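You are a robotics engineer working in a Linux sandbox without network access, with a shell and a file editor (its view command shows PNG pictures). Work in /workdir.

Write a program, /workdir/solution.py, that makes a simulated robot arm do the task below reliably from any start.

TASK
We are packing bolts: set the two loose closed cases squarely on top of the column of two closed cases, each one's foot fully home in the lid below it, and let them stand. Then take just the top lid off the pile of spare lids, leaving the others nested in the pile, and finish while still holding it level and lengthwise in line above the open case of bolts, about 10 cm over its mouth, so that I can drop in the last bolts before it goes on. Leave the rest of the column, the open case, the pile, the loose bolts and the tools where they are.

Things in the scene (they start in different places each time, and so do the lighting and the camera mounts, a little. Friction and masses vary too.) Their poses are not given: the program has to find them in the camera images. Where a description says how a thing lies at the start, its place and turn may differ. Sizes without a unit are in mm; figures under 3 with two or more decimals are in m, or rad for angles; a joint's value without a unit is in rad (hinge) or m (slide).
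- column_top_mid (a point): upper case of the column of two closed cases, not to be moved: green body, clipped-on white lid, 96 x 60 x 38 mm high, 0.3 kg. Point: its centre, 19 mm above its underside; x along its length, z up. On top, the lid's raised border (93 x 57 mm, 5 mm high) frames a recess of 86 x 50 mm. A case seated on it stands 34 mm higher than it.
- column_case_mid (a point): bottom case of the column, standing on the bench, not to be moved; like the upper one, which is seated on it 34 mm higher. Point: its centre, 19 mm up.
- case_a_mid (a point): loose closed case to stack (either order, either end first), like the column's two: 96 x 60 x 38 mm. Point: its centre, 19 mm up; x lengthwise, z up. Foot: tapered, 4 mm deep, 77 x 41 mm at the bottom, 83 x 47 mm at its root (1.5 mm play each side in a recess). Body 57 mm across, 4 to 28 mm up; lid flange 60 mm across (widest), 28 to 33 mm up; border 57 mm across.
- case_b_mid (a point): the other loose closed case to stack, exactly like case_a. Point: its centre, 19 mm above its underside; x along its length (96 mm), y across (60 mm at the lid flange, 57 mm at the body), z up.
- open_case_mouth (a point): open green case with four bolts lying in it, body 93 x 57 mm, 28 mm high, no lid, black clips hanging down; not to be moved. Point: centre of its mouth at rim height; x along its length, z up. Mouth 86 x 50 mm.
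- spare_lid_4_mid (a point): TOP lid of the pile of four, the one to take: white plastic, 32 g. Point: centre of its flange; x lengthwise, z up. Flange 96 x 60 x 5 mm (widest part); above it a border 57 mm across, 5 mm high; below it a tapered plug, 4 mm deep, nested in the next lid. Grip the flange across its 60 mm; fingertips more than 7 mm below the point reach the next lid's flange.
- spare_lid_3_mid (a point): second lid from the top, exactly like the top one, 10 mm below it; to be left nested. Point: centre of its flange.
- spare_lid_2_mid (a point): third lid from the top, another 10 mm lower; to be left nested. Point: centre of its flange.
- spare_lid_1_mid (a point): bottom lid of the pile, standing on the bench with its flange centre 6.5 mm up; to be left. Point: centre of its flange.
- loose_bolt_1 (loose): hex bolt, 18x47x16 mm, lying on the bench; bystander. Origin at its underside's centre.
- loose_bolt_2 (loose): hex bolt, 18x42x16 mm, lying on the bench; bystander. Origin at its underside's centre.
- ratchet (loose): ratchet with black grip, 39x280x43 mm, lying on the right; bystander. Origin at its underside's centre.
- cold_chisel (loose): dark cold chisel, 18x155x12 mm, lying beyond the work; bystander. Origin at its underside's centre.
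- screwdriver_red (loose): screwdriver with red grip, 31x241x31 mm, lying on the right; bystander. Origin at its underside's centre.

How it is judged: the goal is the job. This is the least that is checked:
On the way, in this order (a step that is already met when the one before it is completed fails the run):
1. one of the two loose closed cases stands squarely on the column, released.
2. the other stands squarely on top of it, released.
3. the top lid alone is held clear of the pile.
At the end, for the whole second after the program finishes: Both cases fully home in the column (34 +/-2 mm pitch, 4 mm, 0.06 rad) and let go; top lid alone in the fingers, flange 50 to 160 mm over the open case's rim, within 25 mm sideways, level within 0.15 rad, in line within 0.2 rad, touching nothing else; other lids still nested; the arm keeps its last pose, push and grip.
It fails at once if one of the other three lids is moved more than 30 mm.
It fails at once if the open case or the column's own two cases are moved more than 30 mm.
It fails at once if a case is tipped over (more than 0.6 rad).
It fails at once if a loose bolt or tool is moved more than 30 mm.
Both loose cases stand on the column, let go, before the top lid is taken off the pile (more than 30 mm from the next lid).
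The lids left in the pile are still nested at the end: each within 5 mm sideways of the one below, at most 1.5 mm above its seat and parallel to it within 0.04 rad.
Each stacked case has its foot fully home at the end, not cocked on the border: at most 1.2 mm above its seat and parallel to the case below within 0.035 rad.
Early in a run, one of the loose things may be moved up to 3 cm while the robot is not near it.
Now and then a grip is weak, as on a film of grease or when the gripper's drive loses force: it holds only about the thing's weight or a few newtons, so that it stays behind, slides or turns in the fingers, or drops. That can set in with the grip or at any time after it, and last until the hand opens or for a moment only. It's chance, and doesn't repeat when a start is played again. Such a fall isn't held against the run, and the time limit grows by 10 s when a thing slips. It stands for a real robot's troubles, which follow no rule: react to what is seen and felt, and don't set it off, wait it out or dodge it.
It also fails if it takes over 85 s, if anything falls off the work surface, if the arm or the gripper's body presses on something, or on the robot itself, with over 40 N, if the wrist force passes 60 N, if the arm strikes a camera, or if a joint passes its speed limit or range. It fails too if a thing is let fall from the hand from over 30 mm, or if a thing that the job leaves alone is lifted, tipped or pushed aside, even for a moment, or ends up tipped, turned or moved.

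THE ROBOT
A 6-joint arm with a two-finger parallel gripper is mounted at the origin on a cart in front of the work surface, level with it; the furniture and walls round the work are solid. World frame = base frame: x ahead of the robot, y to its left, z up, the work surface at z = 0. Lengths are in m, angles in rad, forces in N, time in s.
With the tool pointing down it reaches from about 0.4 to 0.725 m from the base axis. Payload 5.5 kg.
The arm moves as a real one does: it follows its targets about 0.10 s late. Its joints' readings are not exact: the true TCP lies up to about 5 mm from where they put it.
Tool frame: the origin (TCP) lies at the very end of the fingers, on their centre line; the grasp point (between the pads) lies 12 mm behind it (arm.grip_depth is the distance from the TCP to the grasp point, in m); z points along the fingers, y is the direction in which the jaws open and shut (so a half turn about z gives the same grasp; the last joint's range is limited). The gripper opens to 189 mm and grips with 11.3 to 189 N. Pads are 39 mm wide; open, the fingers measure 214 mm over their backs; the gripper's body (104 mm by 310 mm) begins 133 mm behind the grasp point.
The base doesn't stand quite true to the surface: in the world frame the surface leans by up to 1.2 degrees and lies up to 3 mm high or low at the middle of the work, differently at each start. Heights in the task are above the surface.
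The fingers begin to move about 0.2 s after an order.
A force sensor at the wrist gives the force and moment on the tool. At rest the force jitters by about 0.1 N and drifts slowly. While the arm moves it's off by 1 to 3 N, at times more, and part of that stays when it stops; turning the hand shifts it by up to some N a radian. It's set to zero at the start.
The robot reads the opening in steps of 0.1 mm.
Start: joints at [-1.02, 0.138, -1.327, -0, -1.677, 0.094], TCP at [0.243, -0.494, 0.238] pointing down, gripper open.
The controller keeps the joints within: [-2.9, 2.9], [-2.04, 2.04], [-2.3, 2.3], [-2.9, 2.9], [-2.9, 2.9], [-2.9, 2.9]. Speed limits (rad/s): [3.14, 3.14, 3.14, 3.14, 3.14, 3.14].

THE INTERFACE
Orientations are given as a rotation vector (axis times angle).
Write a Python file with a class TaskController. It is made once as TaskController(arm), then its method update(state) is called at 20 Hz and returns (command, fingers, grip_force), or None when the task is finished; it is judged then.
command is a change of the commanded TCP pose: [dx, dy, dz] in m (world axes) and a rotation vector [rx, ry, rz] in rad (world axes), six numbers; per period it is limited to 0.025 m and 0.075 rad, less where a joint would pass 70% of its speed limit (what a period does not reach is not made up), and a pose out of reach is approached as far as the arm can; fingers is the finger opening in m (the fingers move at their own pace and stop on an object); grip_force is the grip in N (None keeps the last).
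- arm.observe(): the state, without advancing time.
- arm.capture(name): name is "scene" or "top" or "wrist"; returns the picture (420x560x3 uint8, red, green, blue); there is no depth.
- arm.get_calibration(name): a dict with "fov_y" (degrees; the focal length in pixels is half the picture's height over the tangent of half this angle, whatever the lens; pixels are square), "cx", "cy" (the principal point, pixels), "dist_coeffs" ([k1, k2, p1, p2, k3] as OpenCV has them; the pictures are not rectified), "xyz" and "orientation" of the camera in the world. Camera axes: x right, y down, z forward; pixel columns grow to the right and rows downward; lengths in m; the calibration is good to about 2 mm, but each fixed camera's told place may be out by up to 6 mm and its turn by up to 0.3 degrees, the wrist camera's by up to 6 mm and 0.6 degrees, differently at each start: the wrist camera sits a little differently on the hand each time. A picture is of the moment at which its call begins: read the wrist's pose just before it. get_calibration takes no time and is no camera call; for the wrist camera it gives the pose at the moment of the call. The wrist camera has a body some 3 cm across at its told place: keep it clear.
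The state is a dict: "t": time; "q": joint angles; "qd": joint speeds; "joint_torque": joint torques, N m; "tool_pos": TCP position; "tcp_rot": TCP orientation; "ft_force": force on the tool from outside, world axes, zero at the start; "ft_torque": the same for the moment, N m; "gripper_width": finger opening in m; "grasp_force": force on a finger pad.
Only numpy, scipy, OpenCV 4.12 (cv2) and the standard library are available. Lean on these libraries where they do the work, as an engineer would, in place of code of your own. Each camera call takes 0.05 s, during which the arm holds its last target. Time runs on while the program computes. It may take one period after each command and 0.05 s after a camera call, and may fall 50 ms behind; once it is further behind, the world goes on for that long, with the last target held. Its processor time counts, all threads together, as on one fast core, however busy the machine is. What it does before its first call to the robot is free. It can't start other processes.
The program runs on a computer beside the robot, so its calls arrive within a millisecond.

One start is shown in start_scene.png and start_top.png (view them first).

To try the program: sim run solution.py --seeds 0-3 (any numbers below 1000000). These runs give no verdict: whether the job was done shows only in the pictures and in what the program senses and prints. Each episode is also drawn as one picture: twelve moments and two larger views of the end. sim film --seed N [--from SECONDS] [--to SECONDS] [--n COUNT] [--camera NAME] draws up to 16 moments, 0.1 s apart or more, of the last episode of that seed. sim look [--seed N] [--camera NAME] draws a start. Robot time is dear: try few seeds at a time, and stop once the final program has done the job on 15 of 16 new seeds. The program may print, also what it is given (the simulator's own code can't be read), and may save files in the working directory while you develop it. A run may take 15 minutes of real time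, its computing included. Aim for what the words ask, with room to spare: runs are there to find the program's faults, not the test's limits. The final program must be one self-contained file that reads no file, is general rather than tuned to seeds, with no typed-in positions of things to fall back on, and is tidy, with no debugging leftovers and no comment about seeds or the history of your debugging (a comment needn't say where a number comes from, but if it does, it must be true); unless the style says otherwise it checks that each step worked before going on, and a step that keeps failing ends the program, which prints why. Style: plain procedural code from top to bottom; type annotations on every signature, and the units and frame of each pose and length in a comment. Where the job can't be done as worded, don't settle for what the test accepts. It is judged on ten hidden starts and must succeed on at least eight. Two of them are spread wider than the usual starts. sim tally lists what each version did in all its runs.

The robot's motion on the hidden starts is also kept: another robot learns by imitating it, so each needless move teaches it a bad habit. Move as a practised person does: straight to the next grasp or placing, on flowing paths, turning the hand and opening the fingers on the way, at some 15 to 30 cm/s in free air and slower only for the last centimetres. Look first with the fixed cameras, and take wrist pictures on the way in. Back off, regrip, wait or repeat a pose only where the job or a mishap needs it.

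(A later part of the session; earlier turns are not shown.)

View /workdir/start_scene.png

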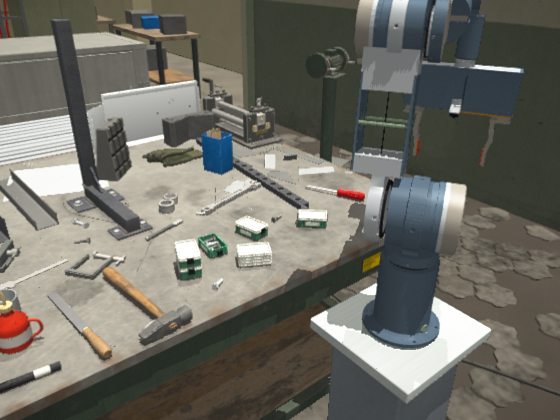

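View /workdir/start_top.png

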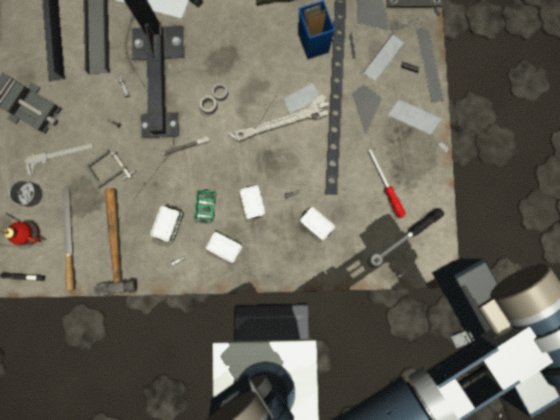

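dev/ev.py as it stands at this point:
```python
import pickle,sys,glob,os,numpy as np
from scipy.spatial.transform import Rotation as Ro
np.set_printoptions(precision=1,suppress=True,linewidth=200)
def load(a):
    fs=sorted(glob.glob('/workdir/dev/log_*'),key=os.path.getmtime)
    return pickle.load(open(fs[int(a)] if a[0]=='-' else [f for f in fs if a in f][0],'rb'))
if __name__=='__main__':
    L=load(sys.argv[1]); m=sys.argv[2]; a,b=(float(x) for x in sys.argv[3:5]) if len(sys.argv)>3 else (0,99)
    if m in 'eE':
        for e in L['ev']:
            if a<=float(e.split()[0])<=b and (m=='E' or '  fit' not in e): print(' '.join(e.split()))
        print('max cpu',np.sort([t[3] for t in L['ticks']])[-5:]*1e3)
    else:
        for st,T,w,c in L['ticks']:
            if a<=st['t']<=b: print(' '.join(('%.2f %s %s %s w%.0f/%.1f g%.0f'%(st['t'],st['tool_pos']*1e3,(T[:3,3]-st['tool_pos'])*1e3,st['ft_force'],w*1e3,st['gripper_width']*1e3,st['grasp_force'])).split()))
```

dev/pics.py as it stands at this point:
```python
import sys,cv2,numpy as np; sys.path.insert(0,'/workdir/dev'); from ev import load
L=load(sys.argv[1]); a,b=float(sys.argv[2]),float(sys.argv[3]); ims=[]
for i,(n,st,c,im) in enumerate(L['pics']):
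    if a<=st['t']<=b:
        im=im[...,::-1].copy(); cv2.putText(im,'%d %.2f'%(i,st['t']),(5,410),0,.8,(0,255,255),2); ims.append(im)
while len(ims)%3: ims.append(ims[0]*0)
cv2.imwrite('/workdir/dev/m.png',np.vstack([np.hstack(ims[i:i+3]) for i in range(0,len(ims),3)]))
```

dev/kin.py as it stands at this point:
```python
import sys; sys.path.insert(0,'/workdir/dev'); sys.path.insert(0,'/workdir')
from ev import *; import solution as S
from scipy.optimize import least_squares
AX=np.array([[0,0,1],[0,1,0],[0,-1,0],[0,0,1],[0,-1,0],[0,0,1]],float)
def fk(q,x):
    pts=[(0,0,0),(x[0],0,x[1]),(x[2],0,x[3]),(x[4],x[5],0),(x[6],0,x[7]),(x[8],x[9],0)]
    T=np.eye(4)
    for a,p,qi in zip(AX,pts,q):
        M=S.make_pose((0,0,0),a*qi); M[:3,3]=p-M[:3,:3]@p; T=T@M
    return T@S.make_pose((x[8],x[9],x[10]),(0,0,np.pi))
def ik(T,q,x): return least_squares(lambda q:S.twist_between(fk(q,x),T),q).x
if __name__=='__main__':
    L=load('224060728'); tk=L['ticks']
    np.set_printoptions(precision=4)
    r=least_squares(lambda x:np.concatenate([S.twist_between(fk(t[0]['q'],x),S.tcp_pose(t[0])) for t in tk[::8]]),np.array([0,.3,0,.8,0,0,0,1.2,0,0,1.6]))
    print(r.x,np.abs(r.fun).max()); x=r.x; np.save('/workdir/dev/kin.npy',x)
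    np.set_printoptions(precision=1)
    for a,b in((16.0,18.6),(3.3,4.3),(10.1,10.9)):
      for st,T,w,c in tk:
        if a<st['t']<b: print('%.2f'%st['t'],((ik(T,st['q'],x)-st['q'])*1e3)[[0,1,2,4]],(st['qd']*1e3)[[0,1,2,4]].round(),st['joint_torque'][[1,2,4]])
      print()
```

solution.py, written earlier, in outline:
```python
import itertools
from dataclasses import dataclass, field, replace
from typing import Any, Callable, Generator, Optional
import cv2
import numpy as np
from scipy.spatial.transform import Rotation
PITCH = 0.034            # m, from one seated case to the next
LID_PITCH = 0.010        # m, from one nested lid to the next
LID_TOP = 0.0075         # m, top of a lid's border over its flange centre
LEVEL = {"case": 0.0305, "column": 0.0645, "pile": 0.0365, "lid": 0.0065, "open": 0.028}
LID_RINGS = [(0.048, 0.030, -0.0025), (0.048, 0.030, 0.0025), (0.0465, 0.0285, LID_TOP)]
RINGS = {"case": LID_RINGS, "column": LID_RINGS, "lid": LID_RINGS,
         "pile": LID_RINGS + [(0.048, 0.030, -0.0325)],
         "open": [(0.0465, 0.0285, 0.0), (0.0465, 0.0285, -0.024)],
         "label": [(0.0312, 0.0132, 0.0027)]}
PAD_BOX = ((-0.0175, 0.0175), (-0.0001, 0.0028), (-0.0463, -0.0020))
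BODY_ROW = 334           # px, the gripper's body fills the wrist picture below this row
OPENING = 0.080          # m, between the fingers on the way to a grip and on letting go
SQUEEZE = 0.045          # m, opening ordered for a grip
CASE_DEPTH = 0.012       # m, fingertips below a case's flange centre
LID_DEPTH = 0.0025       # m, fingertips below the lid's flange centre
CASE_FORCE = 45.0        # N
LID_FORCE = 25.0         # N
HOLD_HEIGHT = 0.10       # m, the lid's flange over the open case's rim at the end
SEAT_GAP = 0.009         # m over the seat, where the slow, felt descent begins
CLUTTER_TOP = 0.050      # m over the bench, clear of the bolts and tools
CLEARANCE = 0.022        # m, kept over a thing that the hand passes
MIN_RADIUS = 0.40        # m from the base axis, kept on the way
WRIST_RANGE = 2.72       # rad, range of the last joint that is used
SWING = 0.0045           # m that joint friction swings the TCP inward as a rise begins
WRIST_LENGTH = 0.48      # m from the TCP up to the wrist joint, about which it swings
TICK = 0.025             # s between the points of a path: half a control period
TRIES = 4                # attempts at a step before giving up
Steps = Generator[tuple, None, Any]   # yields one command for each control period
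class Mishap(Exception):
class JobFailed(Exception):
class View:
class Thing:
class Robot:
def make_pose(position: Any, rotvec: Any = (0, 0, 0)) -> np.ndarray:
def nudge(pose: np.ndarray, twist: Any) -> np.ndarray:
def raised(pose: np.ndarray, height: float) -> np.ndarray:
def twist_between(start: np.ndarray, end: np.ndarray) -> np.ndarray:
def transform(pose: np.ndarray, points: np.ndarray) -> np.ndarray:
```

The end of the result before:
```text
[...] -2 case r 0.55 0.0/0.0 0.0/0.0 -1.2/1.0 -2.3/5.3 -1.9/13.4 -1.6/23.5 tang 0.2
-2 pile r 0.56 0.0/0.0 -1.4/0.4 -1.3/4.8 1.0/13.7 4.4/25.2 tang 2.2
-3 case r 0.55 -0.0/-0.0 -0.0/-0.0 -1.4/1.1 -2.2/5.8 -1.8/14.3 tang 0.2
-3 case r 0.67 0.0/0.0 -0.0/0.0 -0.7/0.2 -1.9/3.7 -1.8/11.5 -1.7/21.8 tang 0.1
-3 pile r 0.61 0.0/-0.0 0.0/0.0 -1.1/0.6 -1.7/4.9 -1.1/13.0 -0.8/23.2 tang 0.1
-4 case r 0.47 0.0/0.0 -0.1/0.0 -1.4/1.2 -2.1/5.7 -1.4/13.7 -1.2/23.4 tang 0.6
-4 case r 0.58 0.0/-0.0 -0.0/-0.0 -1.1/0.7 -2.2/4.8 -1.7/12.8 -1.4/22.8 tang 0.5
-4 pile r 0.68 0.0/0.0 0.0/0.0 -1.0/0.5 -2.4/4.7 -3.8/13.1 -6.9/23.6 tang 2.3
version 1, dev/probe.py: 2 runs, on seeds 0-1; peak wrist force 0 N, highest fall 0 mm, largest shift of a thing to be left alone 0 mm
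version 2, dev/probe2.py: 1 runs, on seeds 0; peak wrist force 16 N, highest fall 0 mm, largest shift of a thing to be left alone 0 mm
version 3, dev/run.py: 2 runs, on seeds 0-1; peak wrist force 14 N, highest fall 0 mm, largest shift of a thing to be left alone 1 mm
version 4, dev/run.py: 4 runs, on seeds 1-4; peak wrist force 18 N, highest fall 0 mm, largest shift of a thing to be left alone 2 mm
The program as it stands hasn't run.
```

```bash
cd /workdir; python3 dev/ev.py 224302874 E 2.6 6.3;  python3 dev/ev.py 224302874 e 6.3 13.1 | grep -v INSEC; python3 dev/ev.py 224302874 t 5.5 6.6; echo; python3 dev/ev.py 224320351 e 4.3 17.2; echo;  python3 dev/ev.py 224292839 E 3.3 7; python3 dev/pics.py 224302874 2.6 6.3
```

View /workdir/dev/m.png

```text
2.69 GRIP case [ 522.9 -336.9 22.4 0.5 1.2 145.3] best z 22.3 w 59.6
3.14 fit case (2, 2) 97 0.87 [ -0.2 -0.2 -11.5 -0.3 0.1 -0. ]
3.14 fit case (10, 6, 3, 2) 98 0.88 [ -0.2 -0.1 -11.7 -0.7 0. 0. ]
3.74 fit case (2, 2) 107 0.95 [ -0.2 -0.2 -11.5 -0.4 0.2 -0.1]
3.74 fit case (10, 6, 3, 2) 107 0.94 [ -0.2 -0.2 -11.6 -0.6 0.1 -0. ]
4.34 fit case (2, 2) 107 0.92 [ -0.3 -0.1 -11.5 -0.5 0.2 -0.1]
4.34 fit case (10, 6, 3, 2) 107 0.92 [ -0.3 -0.1 -11.5 -0.7 0.2 -0.1]
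4.64 fit case (2, 2) 86 0.75 [ -0.2 -0.1 -11.5 -0.5 0.2 -0.1]
4.64 fit case (10, 6, 3, 2) 86 0.75 [ -0.2 -0.1 -11.5 -0.6 0.2 -0.1]
4.64 fit column (5, 3, 2, 2) 103 0.92 [680.4 168.8 60.4 -0. 0.7 -3.9]
4.64 pic 9 sight column True [680.4 168.8 60.4 -0. 0.7 -3.9] doubt 0.84 best [679.9 169.9 58.6 0. -0.1 -3.8] rel [-189. -20. 297.]
4.94 fit case (2, 2) 49 0.43 [ -0.2 -0.2 -11.2 -0.4 -0.1 -0.2]
4.94 fit case (10, 6, 3, 2) 70 0.62 [-0.1 -0.4 -8.4 0.5 0.3 -0.2]
4.94 fit case (10, 6, 3, 2) 69 0.62 [-0.1 -0.4 -8.3 0.5 0.3 -0.2]
4.94 fit case (10, 6, 3, 2) 69 0.62 [-0.1 -0.4 -8.3 0.6 0.3 -0.2]
4.94 fit column (4, 3, 2) 34 0.52 [680.5 168.1 61.2 -0.2 1. -4. ]
4.94 fit column (5, 3, 2, 2) 46 0.48 [696.9 166.9 61.3 -0. 0.7 -4.1]
4.94 pic 10 sight column False [680.4 168.8 60.4 -0. 0.7 -3.9] doubt 0.84 best [679.9 169.9 58.6 0. -0.1 -3.8] rel [-107. -6. 306.]
5.54 fit case (2, 2) 56 0.51 [ -0.2 -0.2 -11.2 -0.3 -0. -0.1]
5.54 fit case (10, 6, 3, 2) 76 0.69 [ 0.1 -0.4 -8.3 -0.4 0.3 -0.2]
5.54 INSECURE [ 0.1 -0.4 -8.3 -0.4 0.3 -0.2] g 45
5.79 fit case (2, 2) 77 0.70 [ 0.1 -0.4 -8.2 -0.4 0.3 -0.2]
5.79 fit case (10, 6, 3, 2) 77 0.70 [ 0.1 -0.4 -8.1 -0.6 0.3 -0.2]
5.79 INSECURE [ 0.1 -0.4 -8.2 -0.4 0.3 -0.2] g 45
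6.19 GAP 7.28 lat [-0.2 0.1] load [ 0.1 -0.4 -8.2 -0.4 0.3 -0.2]
6.19 fit case (2, 2) 77 0.68 [ 0.1 -0.4 -8.2 -0.5 0.4 -0.2]
6.19 fit case (10, 6, 3, 2) 79 0.70 [ 0.1 -0.4 -8.3 -1.3 0.4 -0.2]
6.19 INSECURE [ 0.1 -0.4 -8.2 -0.5 0.4 -0.2] g 45
max cpu [ 36.5  36.9  40.7  49.7 264.1]
7.49 pic 18 sight column True [690.2 166.9 62.8 -0. 0.7 -4.1] doubt 0.76 best [690.2 166.9 61.5 -0.1 -0.4 -4.1] rel [-18. -37. 298.]
7.74 pic 19 sight column True [690.2 166.9 62.1 0.1 0.7 -4.4] doubt 0.89 best [690.2 166.9 61.4 -0. -0.4 -4.4] rel [-18. -88. 286.]
8.09 pic 20 sight column True [686.9 167.3 61.4 0.3 0.7 -4.4] doubt 0.34 best [686.9 167.3 60.9 0.1 -0.3 -4.4] rel [-19. -99. 277.]
8.34 pic 21 sight column True [686.9 167.2 61.6 0.5 0.7 -4.4] doubt 0.42 best [686.9 167.2 61.1 0.1 -0.3 -4.4] rel [-18. -88. 285.]
8.59 pic 22 sight column True [686.9 167.1 61.9 0.5 0.7 -4.4] doubt 0.62 best [686.8 167.1 61.3 0.1 -0.4 -4.4] rel [-21. -36. 299.]
9.59 GAP 6.55 lat [ 0.6 -0.8] load [-0.1 -0.4 -7.6 -0.2 3.1 -0.3]
10.24 pic 27 sight column False [686.9 167.1 61.9 0.5 0.7 -4.4] doubt 0.62 best [686.8 167.2 58.6 0.3 0.2 -4.4] rel [-26. -27. 304.]
10.49 pic 28 sight column True [681.5 167.5 62.2 0.5 0.7 -4.3] doubt 0.20 best [681.5 167.5 61.5 0.1 -0.4 -4.3] rel [-25. -73. 293.]
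10.84 pic 29 sight column True [681.4 167.7 61.6 0.4 0.6 -4.4] doubt 0.13 best [681.4 167.7 61.3 0.1 -0.3 -4.4] rel [-25. -87. 282.]
11.09 pic 30 sight column True [681.5 167.6 61.7 0.4 0.6 -4.4] doubt 0.18 best [681.5 167.6 61.4 0.1 -0.4 -4.4] rel [-25. -73. 291.]
11.34 pic 31 sight column True [681.4 167.5 61.9 0.3 0.6 -4.4] doubt 0.50 best [681.4 167.5 61.5 0. -0.4 -4.4] rel [-26. -22. 305.]
12.69 GAP 1.62 lat [ 0.1 -0.5] load [-0.2 -0.3 -7.5 -0.1 6.7 -0.2]
13.04 CONFIRM True [ 0.2 -0. 1.1 -0.3 -1. -0.2]
max cpu [ 36.5  36.9  40.7  49.7 264.1]
5.54 [682.9 169.1 103. ] [ -2.9 0.5 -12.3] [ 0.5 0.3 -4.7] w45/59.1 g45
5.64 [681.7 169.2 94.6] [-1.7 0.4 -3.2] [-0.6 -0. -6.7] w45/59.1 g45
5.69 [681.1 169.1 93.1] [-1.3 0.4 -1.1] [-1.1 0.1 -5.2] w45/59.1 g45
5.74 [680.9 169.1 92.6] [-1. 0.4 -0.1] [-0.3 0.4 -2.6] w45/59.1 g45
5.79 [680.8 169. 92.5] [-1. 0.5 0.3] [-0.2 0.4 -1.8] w45/59.1 g45
5.89 [680.7 169. 92.5] [-0.9 0.5 0.6] [-0. 0.6 -1.3] w45/59.1 g45
5.94 [680.6 169. 92.4] [-0.9 0.4 0.8] [ 0.6 -0.2 -0.6] w45/59.1 g45
5.99 [680.5 169.1 92.3] [-0.8 0.3 1.1] [-0.1 -0.4 0.3] w45/59.1 g45
6.04 [680.4 169.3 92.2] [-0.6 0.1 -0.3] [ 0.1 -0.9 1.2] w45/59.1 g45
6.09 [680.2 169.4 92.1] [-0.4 -0. -1.7] [ 0.8 -0.5 2.9] w45/59.1 g45
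6.14 [679.7 169.5 91.6] [ 0.1 -0. -0.5] [ 1.5 -0.3 8.1] w45/59.1 g45
6.19 [679.6 169.5 91.3] [ 0.2 -0.1 0.3] [ 0.2 -1. 16.9] w45/59.1 g45
6.29 [679.6 169.5 91.4] [ 0.2 -0.1 4.4] [ 0.1 -0.9 12.8] w45/59.1 g45
6.34 [679.6 169.5 91.4] [-0.5 -0. 12.5] [ 0.1 -1.2 11.3] w45/59.1 g45
6.44 [678.9 169.3 91.7] [-1.6 0.3 18. ] [3.4 1.3 2.7] w45/59.1 g45
6.49 [676.6 168.7 93.3] [0. 0. 8.] [-0.2 -0.3 -9.1] w45/59.1 g45
6.54 [674.4 168.4 97.9] [2.8 0.8 2.7] [-3.7 -0.3 -0.7] w45/59.1 g45
6.59 [674.4 168.5 100.3] [ 4.7 2.2 -4.1] [ 0.3 0. -1. ] w45/59.1 g45

4.33 GRIP case [663. 205.3 29. 0.5 1.1 146.2] best z 28.7 w 59.6
5.38 pic 7 sight column False [426.1 -95. 64.5 0. 0. 102.6] doubt 10.00 best [426.1 -95. 67.9 0.3 0.7 102.6] rel [224. -51. 301.]
5.67 pic 8 sight column True [416.6 -99.4 62.1 -0.2 0. 102.6] doubt 0.37 best [416.7 -99.3 62.4 -0.1 0.2 102.6] rel [138. -65. 299.]
5.97 pic 9 sight column True [417.4 -99.3 62.4 -0.4 -0.1 102.7] doubt 0.25 best [417.5 -99.3 62.7 -0.1 0.2 102.7] rel [ 51. -33. 302.]
7.92 GAP -2.96 lat [ 0.1 -0.2] load [ -0.3 -0.2 -11.7 0.8 0.6 -0.1]
8.72 pic 12 sight column True [416.8 -97.8 57.7 -0.4 -0.2 103.6] doubt 0.23 best [416.9 -97.6 60.7 -0.2 -0. 103.4] rel [-14. -41. 308.]
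9.03 pic 13 sight column True [417.2 -98.4 60.1 -0.4 -0.1 103.7] doubt 0.15 best [417.2 -98.3 60.4 -0.2 -0. 103.6] rel [-15. -87. 294.]
9.32 pic 14 sight column True [417.4 -98.5 60.1 -0.4 -0.1 103.6] doubt 0.14 best [417.4 -98.5 60.3 -0.2 -0. 103.6] rel [-20. -87. 290.]
9.62 pic 15 sight column True [417.3 -99.2 60.1 -0.3 -0.2 103.6] doubt 0.18 best [417.3 -99.2 60.4 -0.2 -0. 103.6] rel [-24. -53. 294.]
11.22 GAP -0.95 lat [ 0.1 -0.2] load [ -0.4 -0.2 -11.4 1.1 1.2 -0.1]
11.53 CONFIRM True [-0. 0.5 -1.2 0.7 0. -0. ]
12.18 pic 17 sight case True [632.3 -42. 22.4 0.1 0.5 158.1] doubt 0.70 best [631.6 -42.6 23.6 0.4 -0.1 158.4] rel [-233. -3. 356.]
12.53 pic 18 sight case True [631.7 -42.6 23.8 0.3 0.5 158.3] doubt 0.39 best [631.6 -42.8 24.2 0.3 -0. 158.4] rel [-161. -47. 343.]
12.88 pic 19 sight case True [631.2 -44.2 25.8 0.8 0.6 158.5] doubt 0.19 best [631.1 -44.2 25.7 0.3 0.1 158.5] rel [-68. -32. 338.]
13.22 pic 20 sight case True [630.6 -44.5 26.2 0.6 0.6 158.3] doubt 0.22 best [630.6 -44.5 26.3 0.2 0.1 158.3] rel [-25. 18. 292.]
14.03 GRIP case [630.6 -44.5 26.2 0.6 0.6 158.3] best z 26.3 w 59.6
15.07 pic 22 sight column True [414.6 -99.4 94.6 -0.5 -0.5 103.6] doubt 0.94 best [414.8 -99.5 94.7 -0. -0.1 103.6] rel [ 96. 74. 327.]
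15.38 pic 23 sight column True [415.5 -99.6 94.7 -0.6 -0.4 103.5] doubt 0.77 best [415.7 -99.7 94.9 -0. -0.1 103.6] rel [ 34. 26. 315.]
16.88 GAP -1.45 lat [ 0.2 -0.3] load [ -1. -0.2 -10.8 0.3 0.1 -0. ]
17.18 CONFIRM True [ 0.3 -0.5 -1.2 0.3 0.4 0.1]
max cpu [ 34.5  34.7  35.1  36.  238.3]

3.34 GRIP case [538.8 -90.1 28.8 0.3 -0.1 113.1] best z 28.8 w 59.6
3.79 fit case (2, 2) 111 1.00 [ 0. -0.1 -11.3 0.1 -0.1 -0.1]
3.79 fit case (10, 6, 3, 2) 111 1.00 [ -0. -0.1 -11.2 0.2 -0. -0.1]
4.39 fit case (2, 2) 101 0.84 [ -0. -0.1 -11.3 0.1 -0.1 -0.1]
4.39 fit case (10, 6, 3, 2) 99 0.83 [ -0. -0.1 -11.3 0.1 -0.1 -0.1]
4.99 fit case (2, 2) 111 0.94 [ -0. -0.2 -11.3 0.2 -0.2 -0.1]
4.99 fit case (10, 6, 3, 2) 112 0.94 [ 0. -0.2 -11.2 0.4 -0.1 -0.1]
6.04 fit case (2, 2) 108 0.94 [ -0. -0.2 -11.2 0.2 -0.3 -0.1]
6.04 fit case (10, 6, 3, 2) 108 0.94 [ -0.1 -0.2 -11. 0.3 -0.2 -0.1]
6.34 fit case (2, 2) 114 0.99 [ -0. -0.2 -11.3 0.2 -0.3 -0.1]
6.34 fit case (10, 6, 3, 2) 114 0.99 [ -0. -0.2 -11.4 -0. -0.3 -0.1]
6.34 fit column (5, 3, 2, 2) 93 1.00 [469.6 38.5 63.3 0.2 -0. 13.7]
6.34 pic 9 sight column True [469.6 38.5 63.3 0.2 -0. 13.7] doubt 0.23 best [469.6 38.5 63.3 0.2 -0.1 13.7] rel [-13. -66. 300.]
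6.79 fit case (2, 2) 114 1.00 [ -0. -0.2 -11.3 0.1 -0.4 -0.1]
6.79 fit case (10, 6, 3, 2) 113 1.00 [ 0. -0.2 -11.5 -0.1 -0.4 -0.1]
6.79 fit column (4, 3, 2) 102 0.99 [469.7 38.6 63.3 0.6 -0. 13.7]
6.79 pic 10 sight column True [469.7 38.6 63.3 0.6 -0. 13.7] doubt 0.15 best [469.7 38.6 63.3 0.4 -0.1 13.7] rel [-15. -95. 287.]
max cpu [ 32.   32.2  35.5  38.8 252.6]
```

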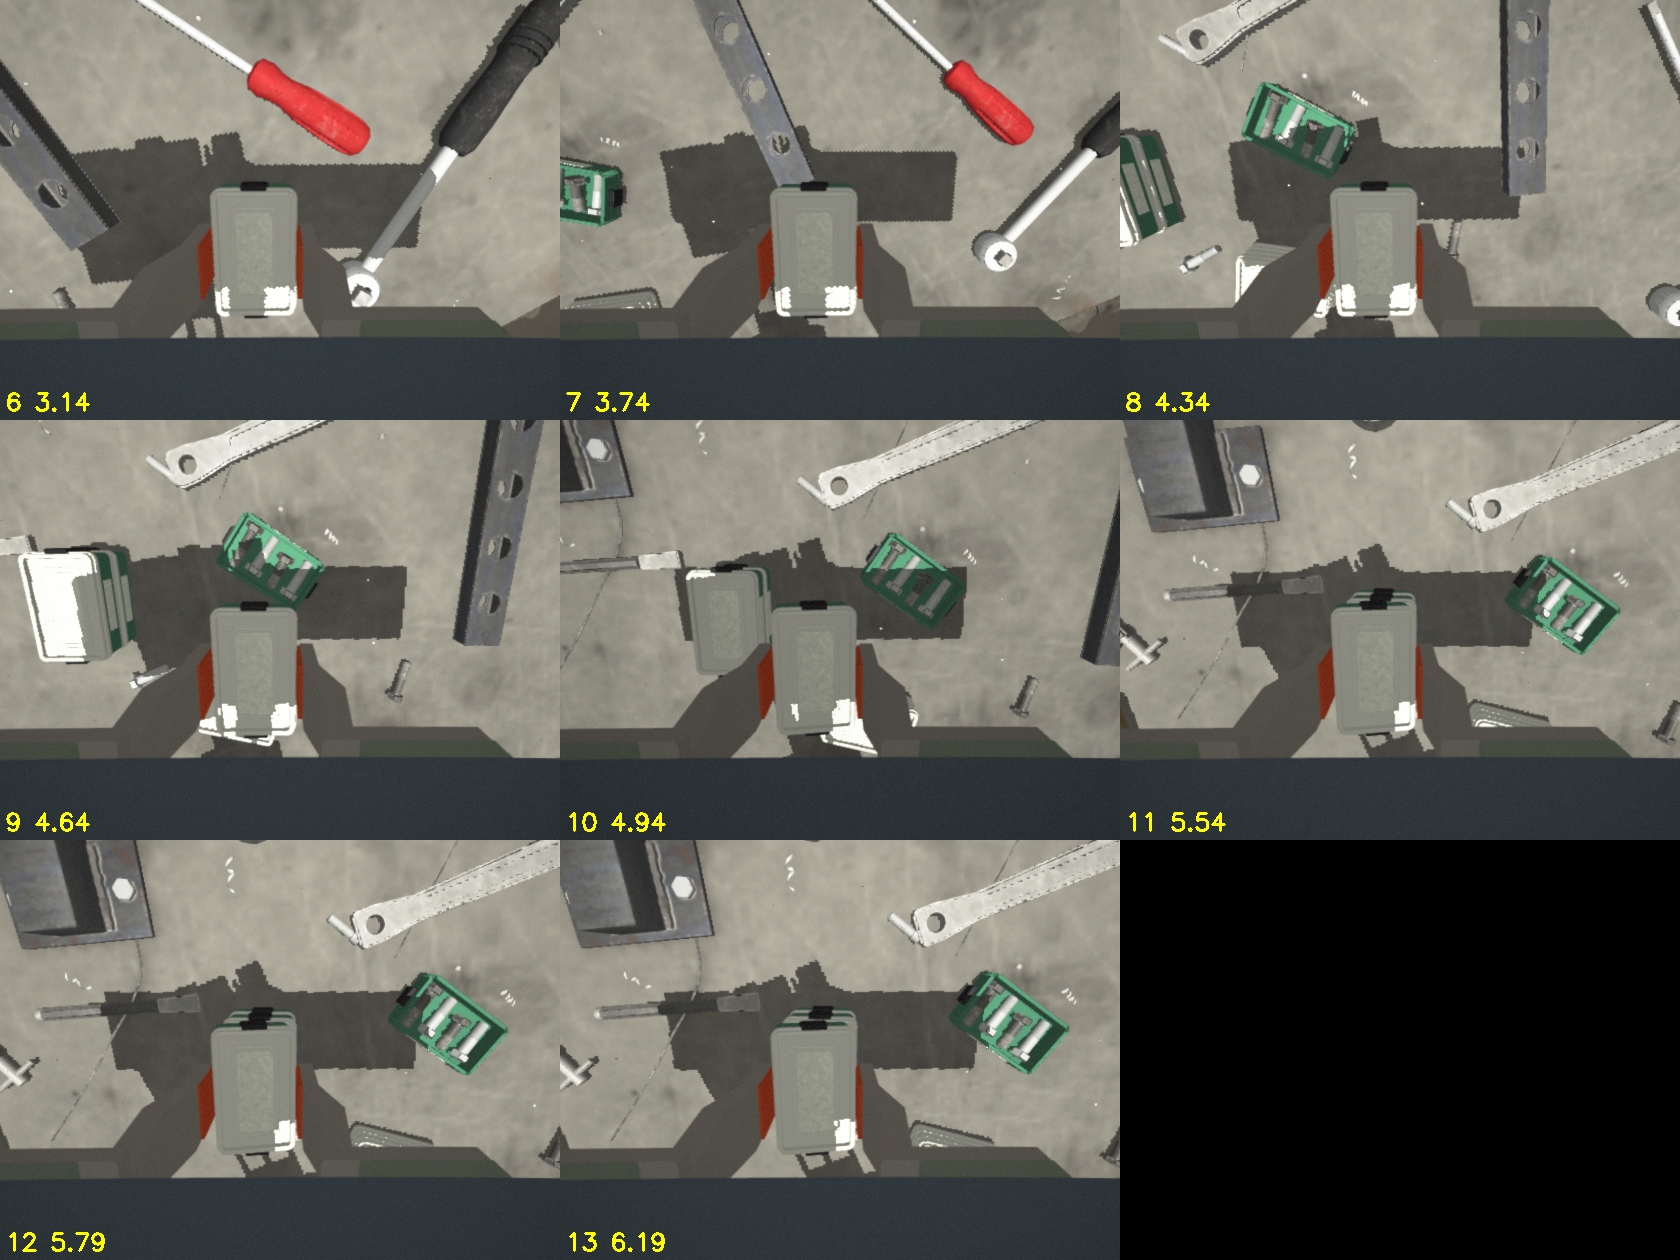

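```bash
cd /workdir; cat > dev/ba.py <<'E'
import sys; sys.path.insert(0,'/workdir/dev'); sys.path.insert(0,'/workdir')
from kin import *; from dataclasses import replace
import re
X=np.load('dev/kin.npy'); np.set_printoptions(precision=2,suppress=True,linewidth=200)
class A:
    def __init__(s,p): s.p=p
    def get_calibration(s,n): return s.p[2]
    def capture(s,n): return s.p[3]
    def observe(s): return s.p[1]
U=np.array([1e3]*3+[57.3]*3)
def gather(L):
    grips=[e for e in L['ev'] if 'GRIP' in e]; th=[]
    def parse(e): return np.array(re.search(r'\[(.*?)\]',e).group(1).split(),float)
    for e in grips[:3]:
        v=parse(e); th.append((e.split()[2],S.make_pose(v[:3]/1e3,(0,0,np.radians(v[5]))),float(e.split()[0])-0.5))
    tc=[float(e.split()[0]) for e in L['ev'] if 'GAP' in e][0]
    v=parse([e for e in L['ev'] if 'sight column True' in e and float(e.split()[0])<[float(e.split()[0]) for e in L['ev'] if 'CONF' in e][0]][-1]); th.append(('column',S.make_pose(v[:3]/1e3,(0,0,np.radians(v[5]))),tc-1))
    obs=[]
    for p in L['pics'][3:]:
        st=p[1]; v=S.take_view(A(p),'wrist'); v.pose=L['mount']; r=S.Robot(None,st,None,wrist=v)
        if st['gripper_width']<0.065: r.load=S.Thing('case',S.held_at(.011),None,.0305)
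        w=S.world_view(r,st)
        for k,(kind,P,t1) in enumerate(th):
            t=S.Thing(kind,P,S.spread((.02,)*3,(.02,.02,.1)),0)
            if st['t']<t1 and st['t']>1.5 and S.share_in_view(w,t)>0.7:
                t.pose=S.search_outline(w,t,.008,.0); f,m,sh=S.fit_thing(w,t,(5,3,2,2))
                if sh>0.8 and m>70: obs.append((k,st['q'],np.linalg.inv(w.pose)@f.pose,np.linalg.cholesky(np.linalg.inv(f.cov+S.spread((1e-4,)*3,(1e-3,)*3))).T))
    return th,obs
out={}
for a in sys.argv[1:]:
    L=load(a); th,obs=gather(L); p=L['pics'][2]; told=np.linalg.inv(S.tcp_pose(p[1]))@S.take_view(A(p),'wrist').pose
    def mount(x):  # turn about the pads, which pin the translation
        c=np.array([0,0,-.025]); return S.make_pose(c,x[:3])@S.make_pose(-c)@L['mount']
    def res(x):
        M=mount(x); r=[x[3:9]/.003]
        for k,q,Z,W in obs: r.append(W@S.twist_between(S.nudge(th[k][1],x[9+6*k:15+6*k]),fk(q+x[3:9],X)@M@Z))
        r.append(x[9:]/.05); return np.concatenate(r)
    s=least_squares(res,np.zeros(9+6*len(th)),loss='soft_l1'); sd=np.sqrt(np.diag(np.linalg.inv(s.jac.T@s.jac)))
    print(a,len(obs),'pad',S.twist_between(told,L['mount'])*U,'BA',S.twist_between(told,mount(s.x))*U,'corr',s.x[:3]*57.3,'sd',sd[:3]*57.3,'dq',s.x[3:9]*57.3,'rms %.2f'%s.fun.std())
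    out[a]=mount(s.x)
pickle.dump(out,open('dev/mounts.pkl','wb'))
E
python3 dev/ba.py 224060728 224285686 224320351 224302874 224292839; python3 dev/ev.py 224302874 t 4.5 5.1;python3 dev/pics.py 224302874 7.4 8.7
```

View /workdir/dev/m.png

```text
224060728 21 pad [ 3.11 -5.15  2.66 -0.84  0.25 -0.06] BA [ 2.64 -3.44  2.59 -0.48  0.35  0.16] corr [0.36 0.11 0.22] sd [0.07 0.04 0.2 ] dq [ 0.   -0.03  0.31 -0.07  0.05  0.  ] rms 0.54
224285686 8 pad [ 2.75  1.1   2.01 -0.59  0.13 -0.1 ] BA [ 1.8   2.41  1.75 -0.29  0.36  0.01] corr [0.3  0.24 0.11] sd [0.18 0.22 0.22] dq [ 0.   -0.05  0.07  0.17  0.05  0.  ] rms 0.46
224320351 28 pad [ 4.17 -3.02  0.17 -0.12  0.2  -0.48] BA [ 5.   -1.03  0.7   0.3  -0.04 -0.26] corr [ 0.42 -0.24  0.23] sd [0.04 0.07 0.18] dq [-0.17  0.08  0.08  0.03  0.08 -0.  ] rms 4.36
224302874 15 pad [-0.28 -3.23  3.53 -0.65  0.23 -0.22] BA [-1.28 -1.43  3.27 -0.23  0.48 -0.08] corr [0.42 0.25 0.14] sd [0.07 0.12 0.22] dq [-0.01 -0.08  0.35  0.08  0.05  0.  ] rms 0.51
224292839 25 pad [-1.02 -2.75 -3.38 -0.55  0.16  0.02] BA [-1.59 -1.55 -3.51 -0.33  0.29  0.26] corr [0.21 0.13 0.24] sd [0.08 0.09 0.18] dq [ 0.01 -0.07  0.38  0.08 -0.15 -0.  ] rms 1.72
4.54 [622.8 -20.6 116.6] [13.8 41.8 0.5] [-1.1 1.2 -4.2] w45/59.6 g45
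4.59 [627.3 -7.1 116.6] [15.6 48.1 0.4] [ 0. 0.4 -3.6] w45/59.6 g45
4.64 [631.7 6.4 116.6] [16.9 54.8 1.3] [-2.7 -3. -4.1] w45/59.6 g45
4.74 [640.4 32.6 116.6] [11.7 42.2 2.5] [-0.7 -2.5 -5.3] w45/59.6 g45
4.79 [643.7 44. 117. ] [11.9 44.3 2.8] [-1.3 -2.8 -4.8] w45/59.6 g45
4.84 [647.8 57.7 117.9] [11.6 44. 2.7] [-0.6 0.2 -5.3] w45/59.6 g45
4.89 [651.7 71.7 118.8] [13.6 49.6 2.2] [-0.6 1. -2.9] w45/59.6 g31
4.94 [655.6 85.7 119.6] [15.1 53.2 1.6] [-3. -2.6 -4.7] w45/59.1 g45
5.04 [663.3 112.7 120.4] [10.3 35.9 1. ] [-1.4 1.5 -5.4] w45/59.1 g45
5.09 [666.5 123.2 120.8] [ 9.6 33.3 0.7] [-1.3 -1.8 -3.5] w45/59.1 g45
```

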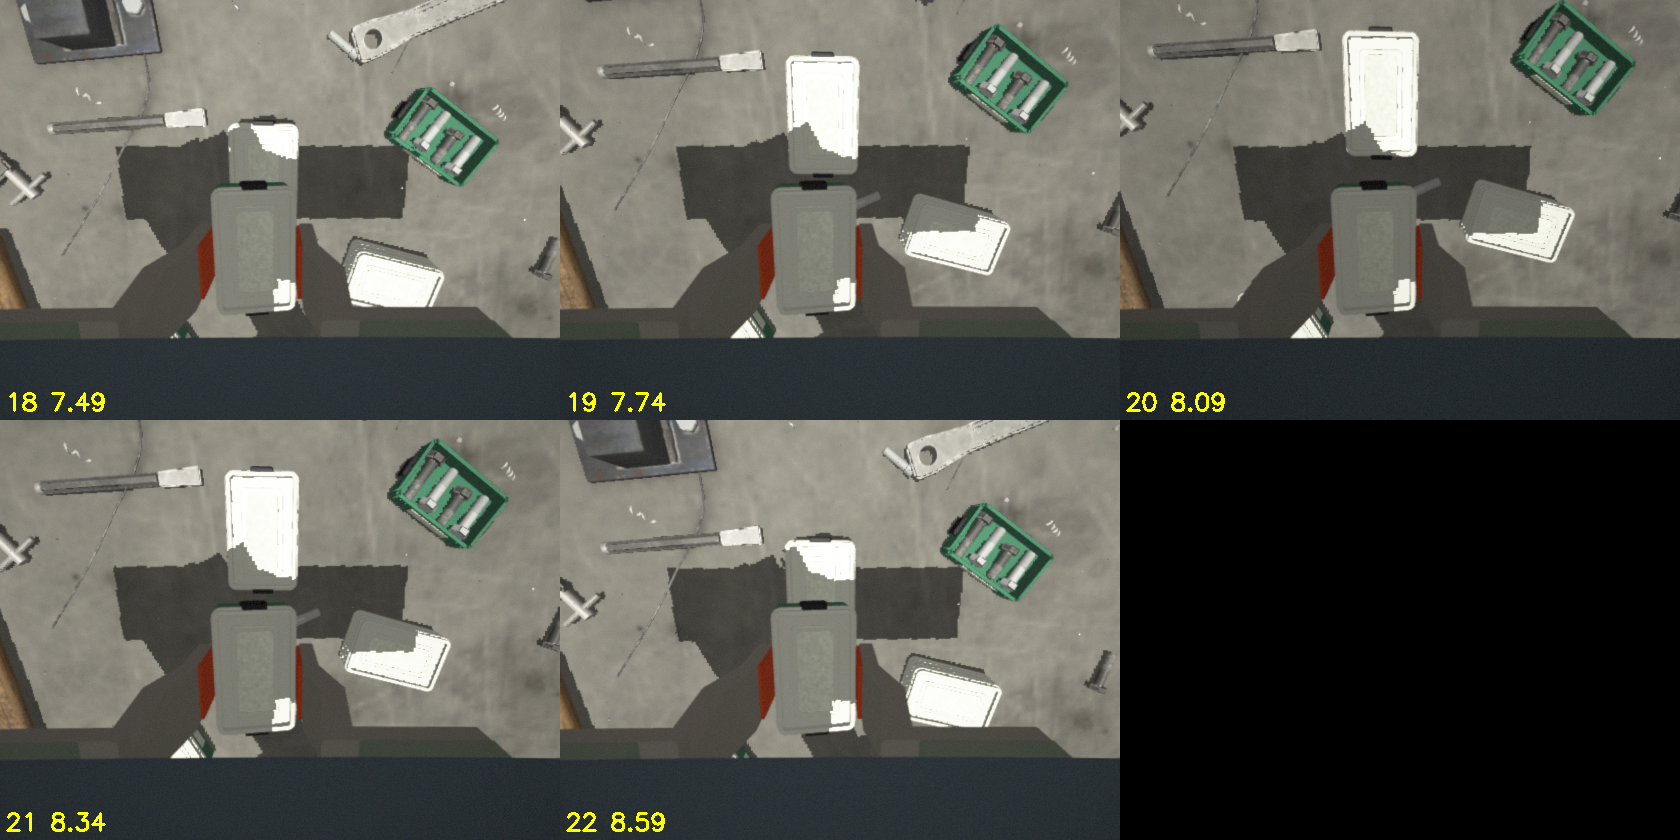

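```bash
cd /workdir; cat > dev/pad2.py <<'E'
import sys; sys.path.insert(0,'/workdir/dev'); sys.path.insert(0,'/workdir')
from ev import *; import solution as S, itertools, cv2
np.set_printoptions(precision=2,suppress=True,linewidth=200)
class A:
    def __init__(s,p): s.p=p
    def get_calibration(s,n): return s.p[2]
    def capture(s,n): return s.p[3]
    def observe(s): return s.p[1]
M=pickle.load(open('dev/mounts.pkl','rb')); U=np.array([1e3]*3+[57.3]*3)
Ls={a:load(a) for a in M}
for a in M:
  for i in (2,4):
    p=Ls[a]['pics'][i]; v=S.take_view(A(p),'wrist'); v.pose=M[a]; w=p[1]['gripper_width']
    _,pt,al,_=S.pad_outline(v,np.eye(4),w)[0]; px,n,_=S.place_edges(v,np.eye(4),pt,al); o,f,c=S.find_edges(v,'red',px,n,3)
    d={}
    for k in range(0,len(pt),20):
        m=pt[k:k+20].mean(0); d['%s%s%s'%('L' if m[1]<0 else 'R','out' if abs(m[1])>w/2+.001 else 'in',{0:'tip' if m[2]>-.01 else 'top',2:'+x' if m[0]>0 else '-x'}[int(np.abs(al[k]).argmax())])]=(np.mean(o[k:k+20]),o[k+10:k+20].mean()-o[k:k+10].mean())
    print(i,' '.join('%s %.2f(%.2f)'%(k,*d[k]) for k in sorted(d)))
def variant(name,fn,box=None):
    old=S.pad_outline,S.PAD_BOX
    if box: S.PAD_BOX=box
    def po(view,pose,w):
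        c,pt,al,wt=old[0](view,pose,w)[0]; return [(c,pt,al,wt*fn(pt,al,w))]
    S.pad_outline=po; E=[]
    for a in M:
        r=S.Robot(A(Ls[a]['pics'][2]),None,None); S.calibrate_wrist(r); e=S.twist_between(M[a],r.wrist.pose); d=(r.wrist.pose@np.linalg.inv(M[a]))[:3,3]; E.append(np.r_[d,e[3:]]*U)
    print(name,np.mean(E,0),np.std(E,0)); S.pad_outline,S.PAD_BOX=old
variant('all',lambda pt,al,w:1)
variant('outer',lambda pt,al,w:np.abs(pt[:,1])>w/2+.001)
variant('outer+-x',lambda pt,al,w:(np.abs(pt[:,1])>w/2+.001)|(np.abs(al[:,2])>.01))
variant('outer+tip',lambda pt,al,w:(np.abs(pt[:,1])>w/2+.001)|(np.abs(al[:,0])>.01))
for y0,y1 in((0,.0028),(.0002,.0028),(.0004,.003),(.0002,.003),(-.0001,.003)):
    variant('all %g %g'%(y0,y1),lambda pt,al,w:1,((-.0175,.0175),(y0,y1),(-.0463,-.002)))
E
python3 dev/pad2.py
```

```text
2 Lin-x -0.38(0.04) Lintip -0.63(-0.10) Lout+x 0.44(-0.09) Louttop 0.30(-0.03) Rin-x 0.84(0.10) Rintip 0.54(0.01) Rout+x 0.01(0.21) Routtop -0.09(0.08)
4 Lin-x -0.68(0.05) Lintip -0.61(-0.25) Lout+x 0.28(-0.02) Louttop 0.23(-0.04) Rin-x 0.38(-0.05) Rintip 0.34(-0.31) Rout+x -0.22(-0.02) Routtop -0.26(0.01)
2 Lin-x -0.13(-0.09) Lintip -0.54(-0.15) Lout+x 0.28(-0.03) Louttop 0.27(-0.18) Rin-x 0.58(0.17) Rintip 0.39(-0.06) Rout+x 0.10(0.07) Routtop -0.07(0.08)
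4 Lin-x -0.57(0.02) Lintip -0.38(-0.06) Lout+x 0.30(-0.03) Louttop 0.31(-0.07) Rin-x 0.25(-0.28) Rintip 0.34(0.04) Rout+x -0.32(0.10) Routtop -0.34(-0.03)
2 Lin-x -0.42(0.20) Lintip -0.82(-0.07) Lout+x 0.44(0.09) Louttop 0.30(0.01) Rin-x 0.76(0.09) Rintip 0.47(0.09) Rout+x -0.07(0.04) Routtop -0.17(0.02)
4 Lin-x -1.02(-0.02) Lintip -0.76(-0.05) Lout+x 0.28(0.02) Louttop 0.25(-0.02) Rin-x 0.45(-0.08) Rintip 0.41(0.13) Rout+x -0.26(-0.05) Routtop -0.15(-0.01)
2 Lin-x -0.27(-0.06) Lintip -0.79(-0.06) Lout+x 0.28(-0.10) Louttop 0.34(-0.08) Rin-x 0.68(0.10) Rintip 0.54(-0.08) Rout+x 0.10(0.13) Routtop -0.14(0.04)
4 Lin-x -0.59(-0.15) Lintip -0.45(-0.10) Lout+x 0.26(-0.11) Louttop 0.25(-0.05) Rin-x 0.28(0.15) Rintip 0.27(0.01) Rout+x -0.26(0.01) Routtop -0.27(0.03)
2 Lin-x -0.53(0.10) Lintip -0.48(0.02) Lout+x 0.34(0.04) Louttop 0.07(-0.04) Rin-x 0.76(0.19) Rintip 0.24(-0.01) Rout+x -0.03(0.17) Routtop -0.06(0.07)
4 Lin-x -1.02(0.11) Lintip -0.43(0.12) Lout+x 0.28(0.05) Louttop 0.34(-0.02) Rin-x 0.13(-0.65) Rintip 0.17(-0.19) Rout+x -0.28(0.18) Routtop -0.28(0.02)
all [-0.04  0.15 -0.   -0.34 -0.1  -0.19] [0.08 0.03 0.   0.08 0.18 0.05]
outer [-0.28  0.1   0.16  0.19 -0.21  0.01] [0.09 0.04 0.06 0.15 0.17 0.05]
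outer+-x [-0.14  0.1   0.19  0.28 -0.23 -0.06] [0.1  0.04 0.05 0.14 0.21 0.04]
outer+tip [-0.24  0.14 -0.01 -0.38 -0.23 -0.1 ] [0.08 0.03 0.01 0.08 0.16 0.04]
all 0 0.0028 [-0.01  0.15 -0.07 -0.35 -0.09 -0.18] [0.08 0.03 0.   0.08 0.18 0.05]
all 0.0002 0.0028 [ 0.01  0.16 -0.19 -0.32 -0.09 -0.14] [0.09 0.03 0.02 0.08 0.2  0.06]
all 0.0004 0.003 [ 0.15  0.2  -0.61 -0.3  -0.1  -0.12] [0.1  0.03 0.03 0.08 0.2  0.06]
all 0.0002 0.003 [ 0.16  0.19 -0.51 -0.34 -0.09 -0.17] [0.08 0.03 0.01 0.08 0.19 0.05]
all -0.0001 0.003 [ 0.04  0.18 -0.29 -0.29 -0.13 -0.18] [0.08 0.03 0.01 0.08 0.17 0.05]
```

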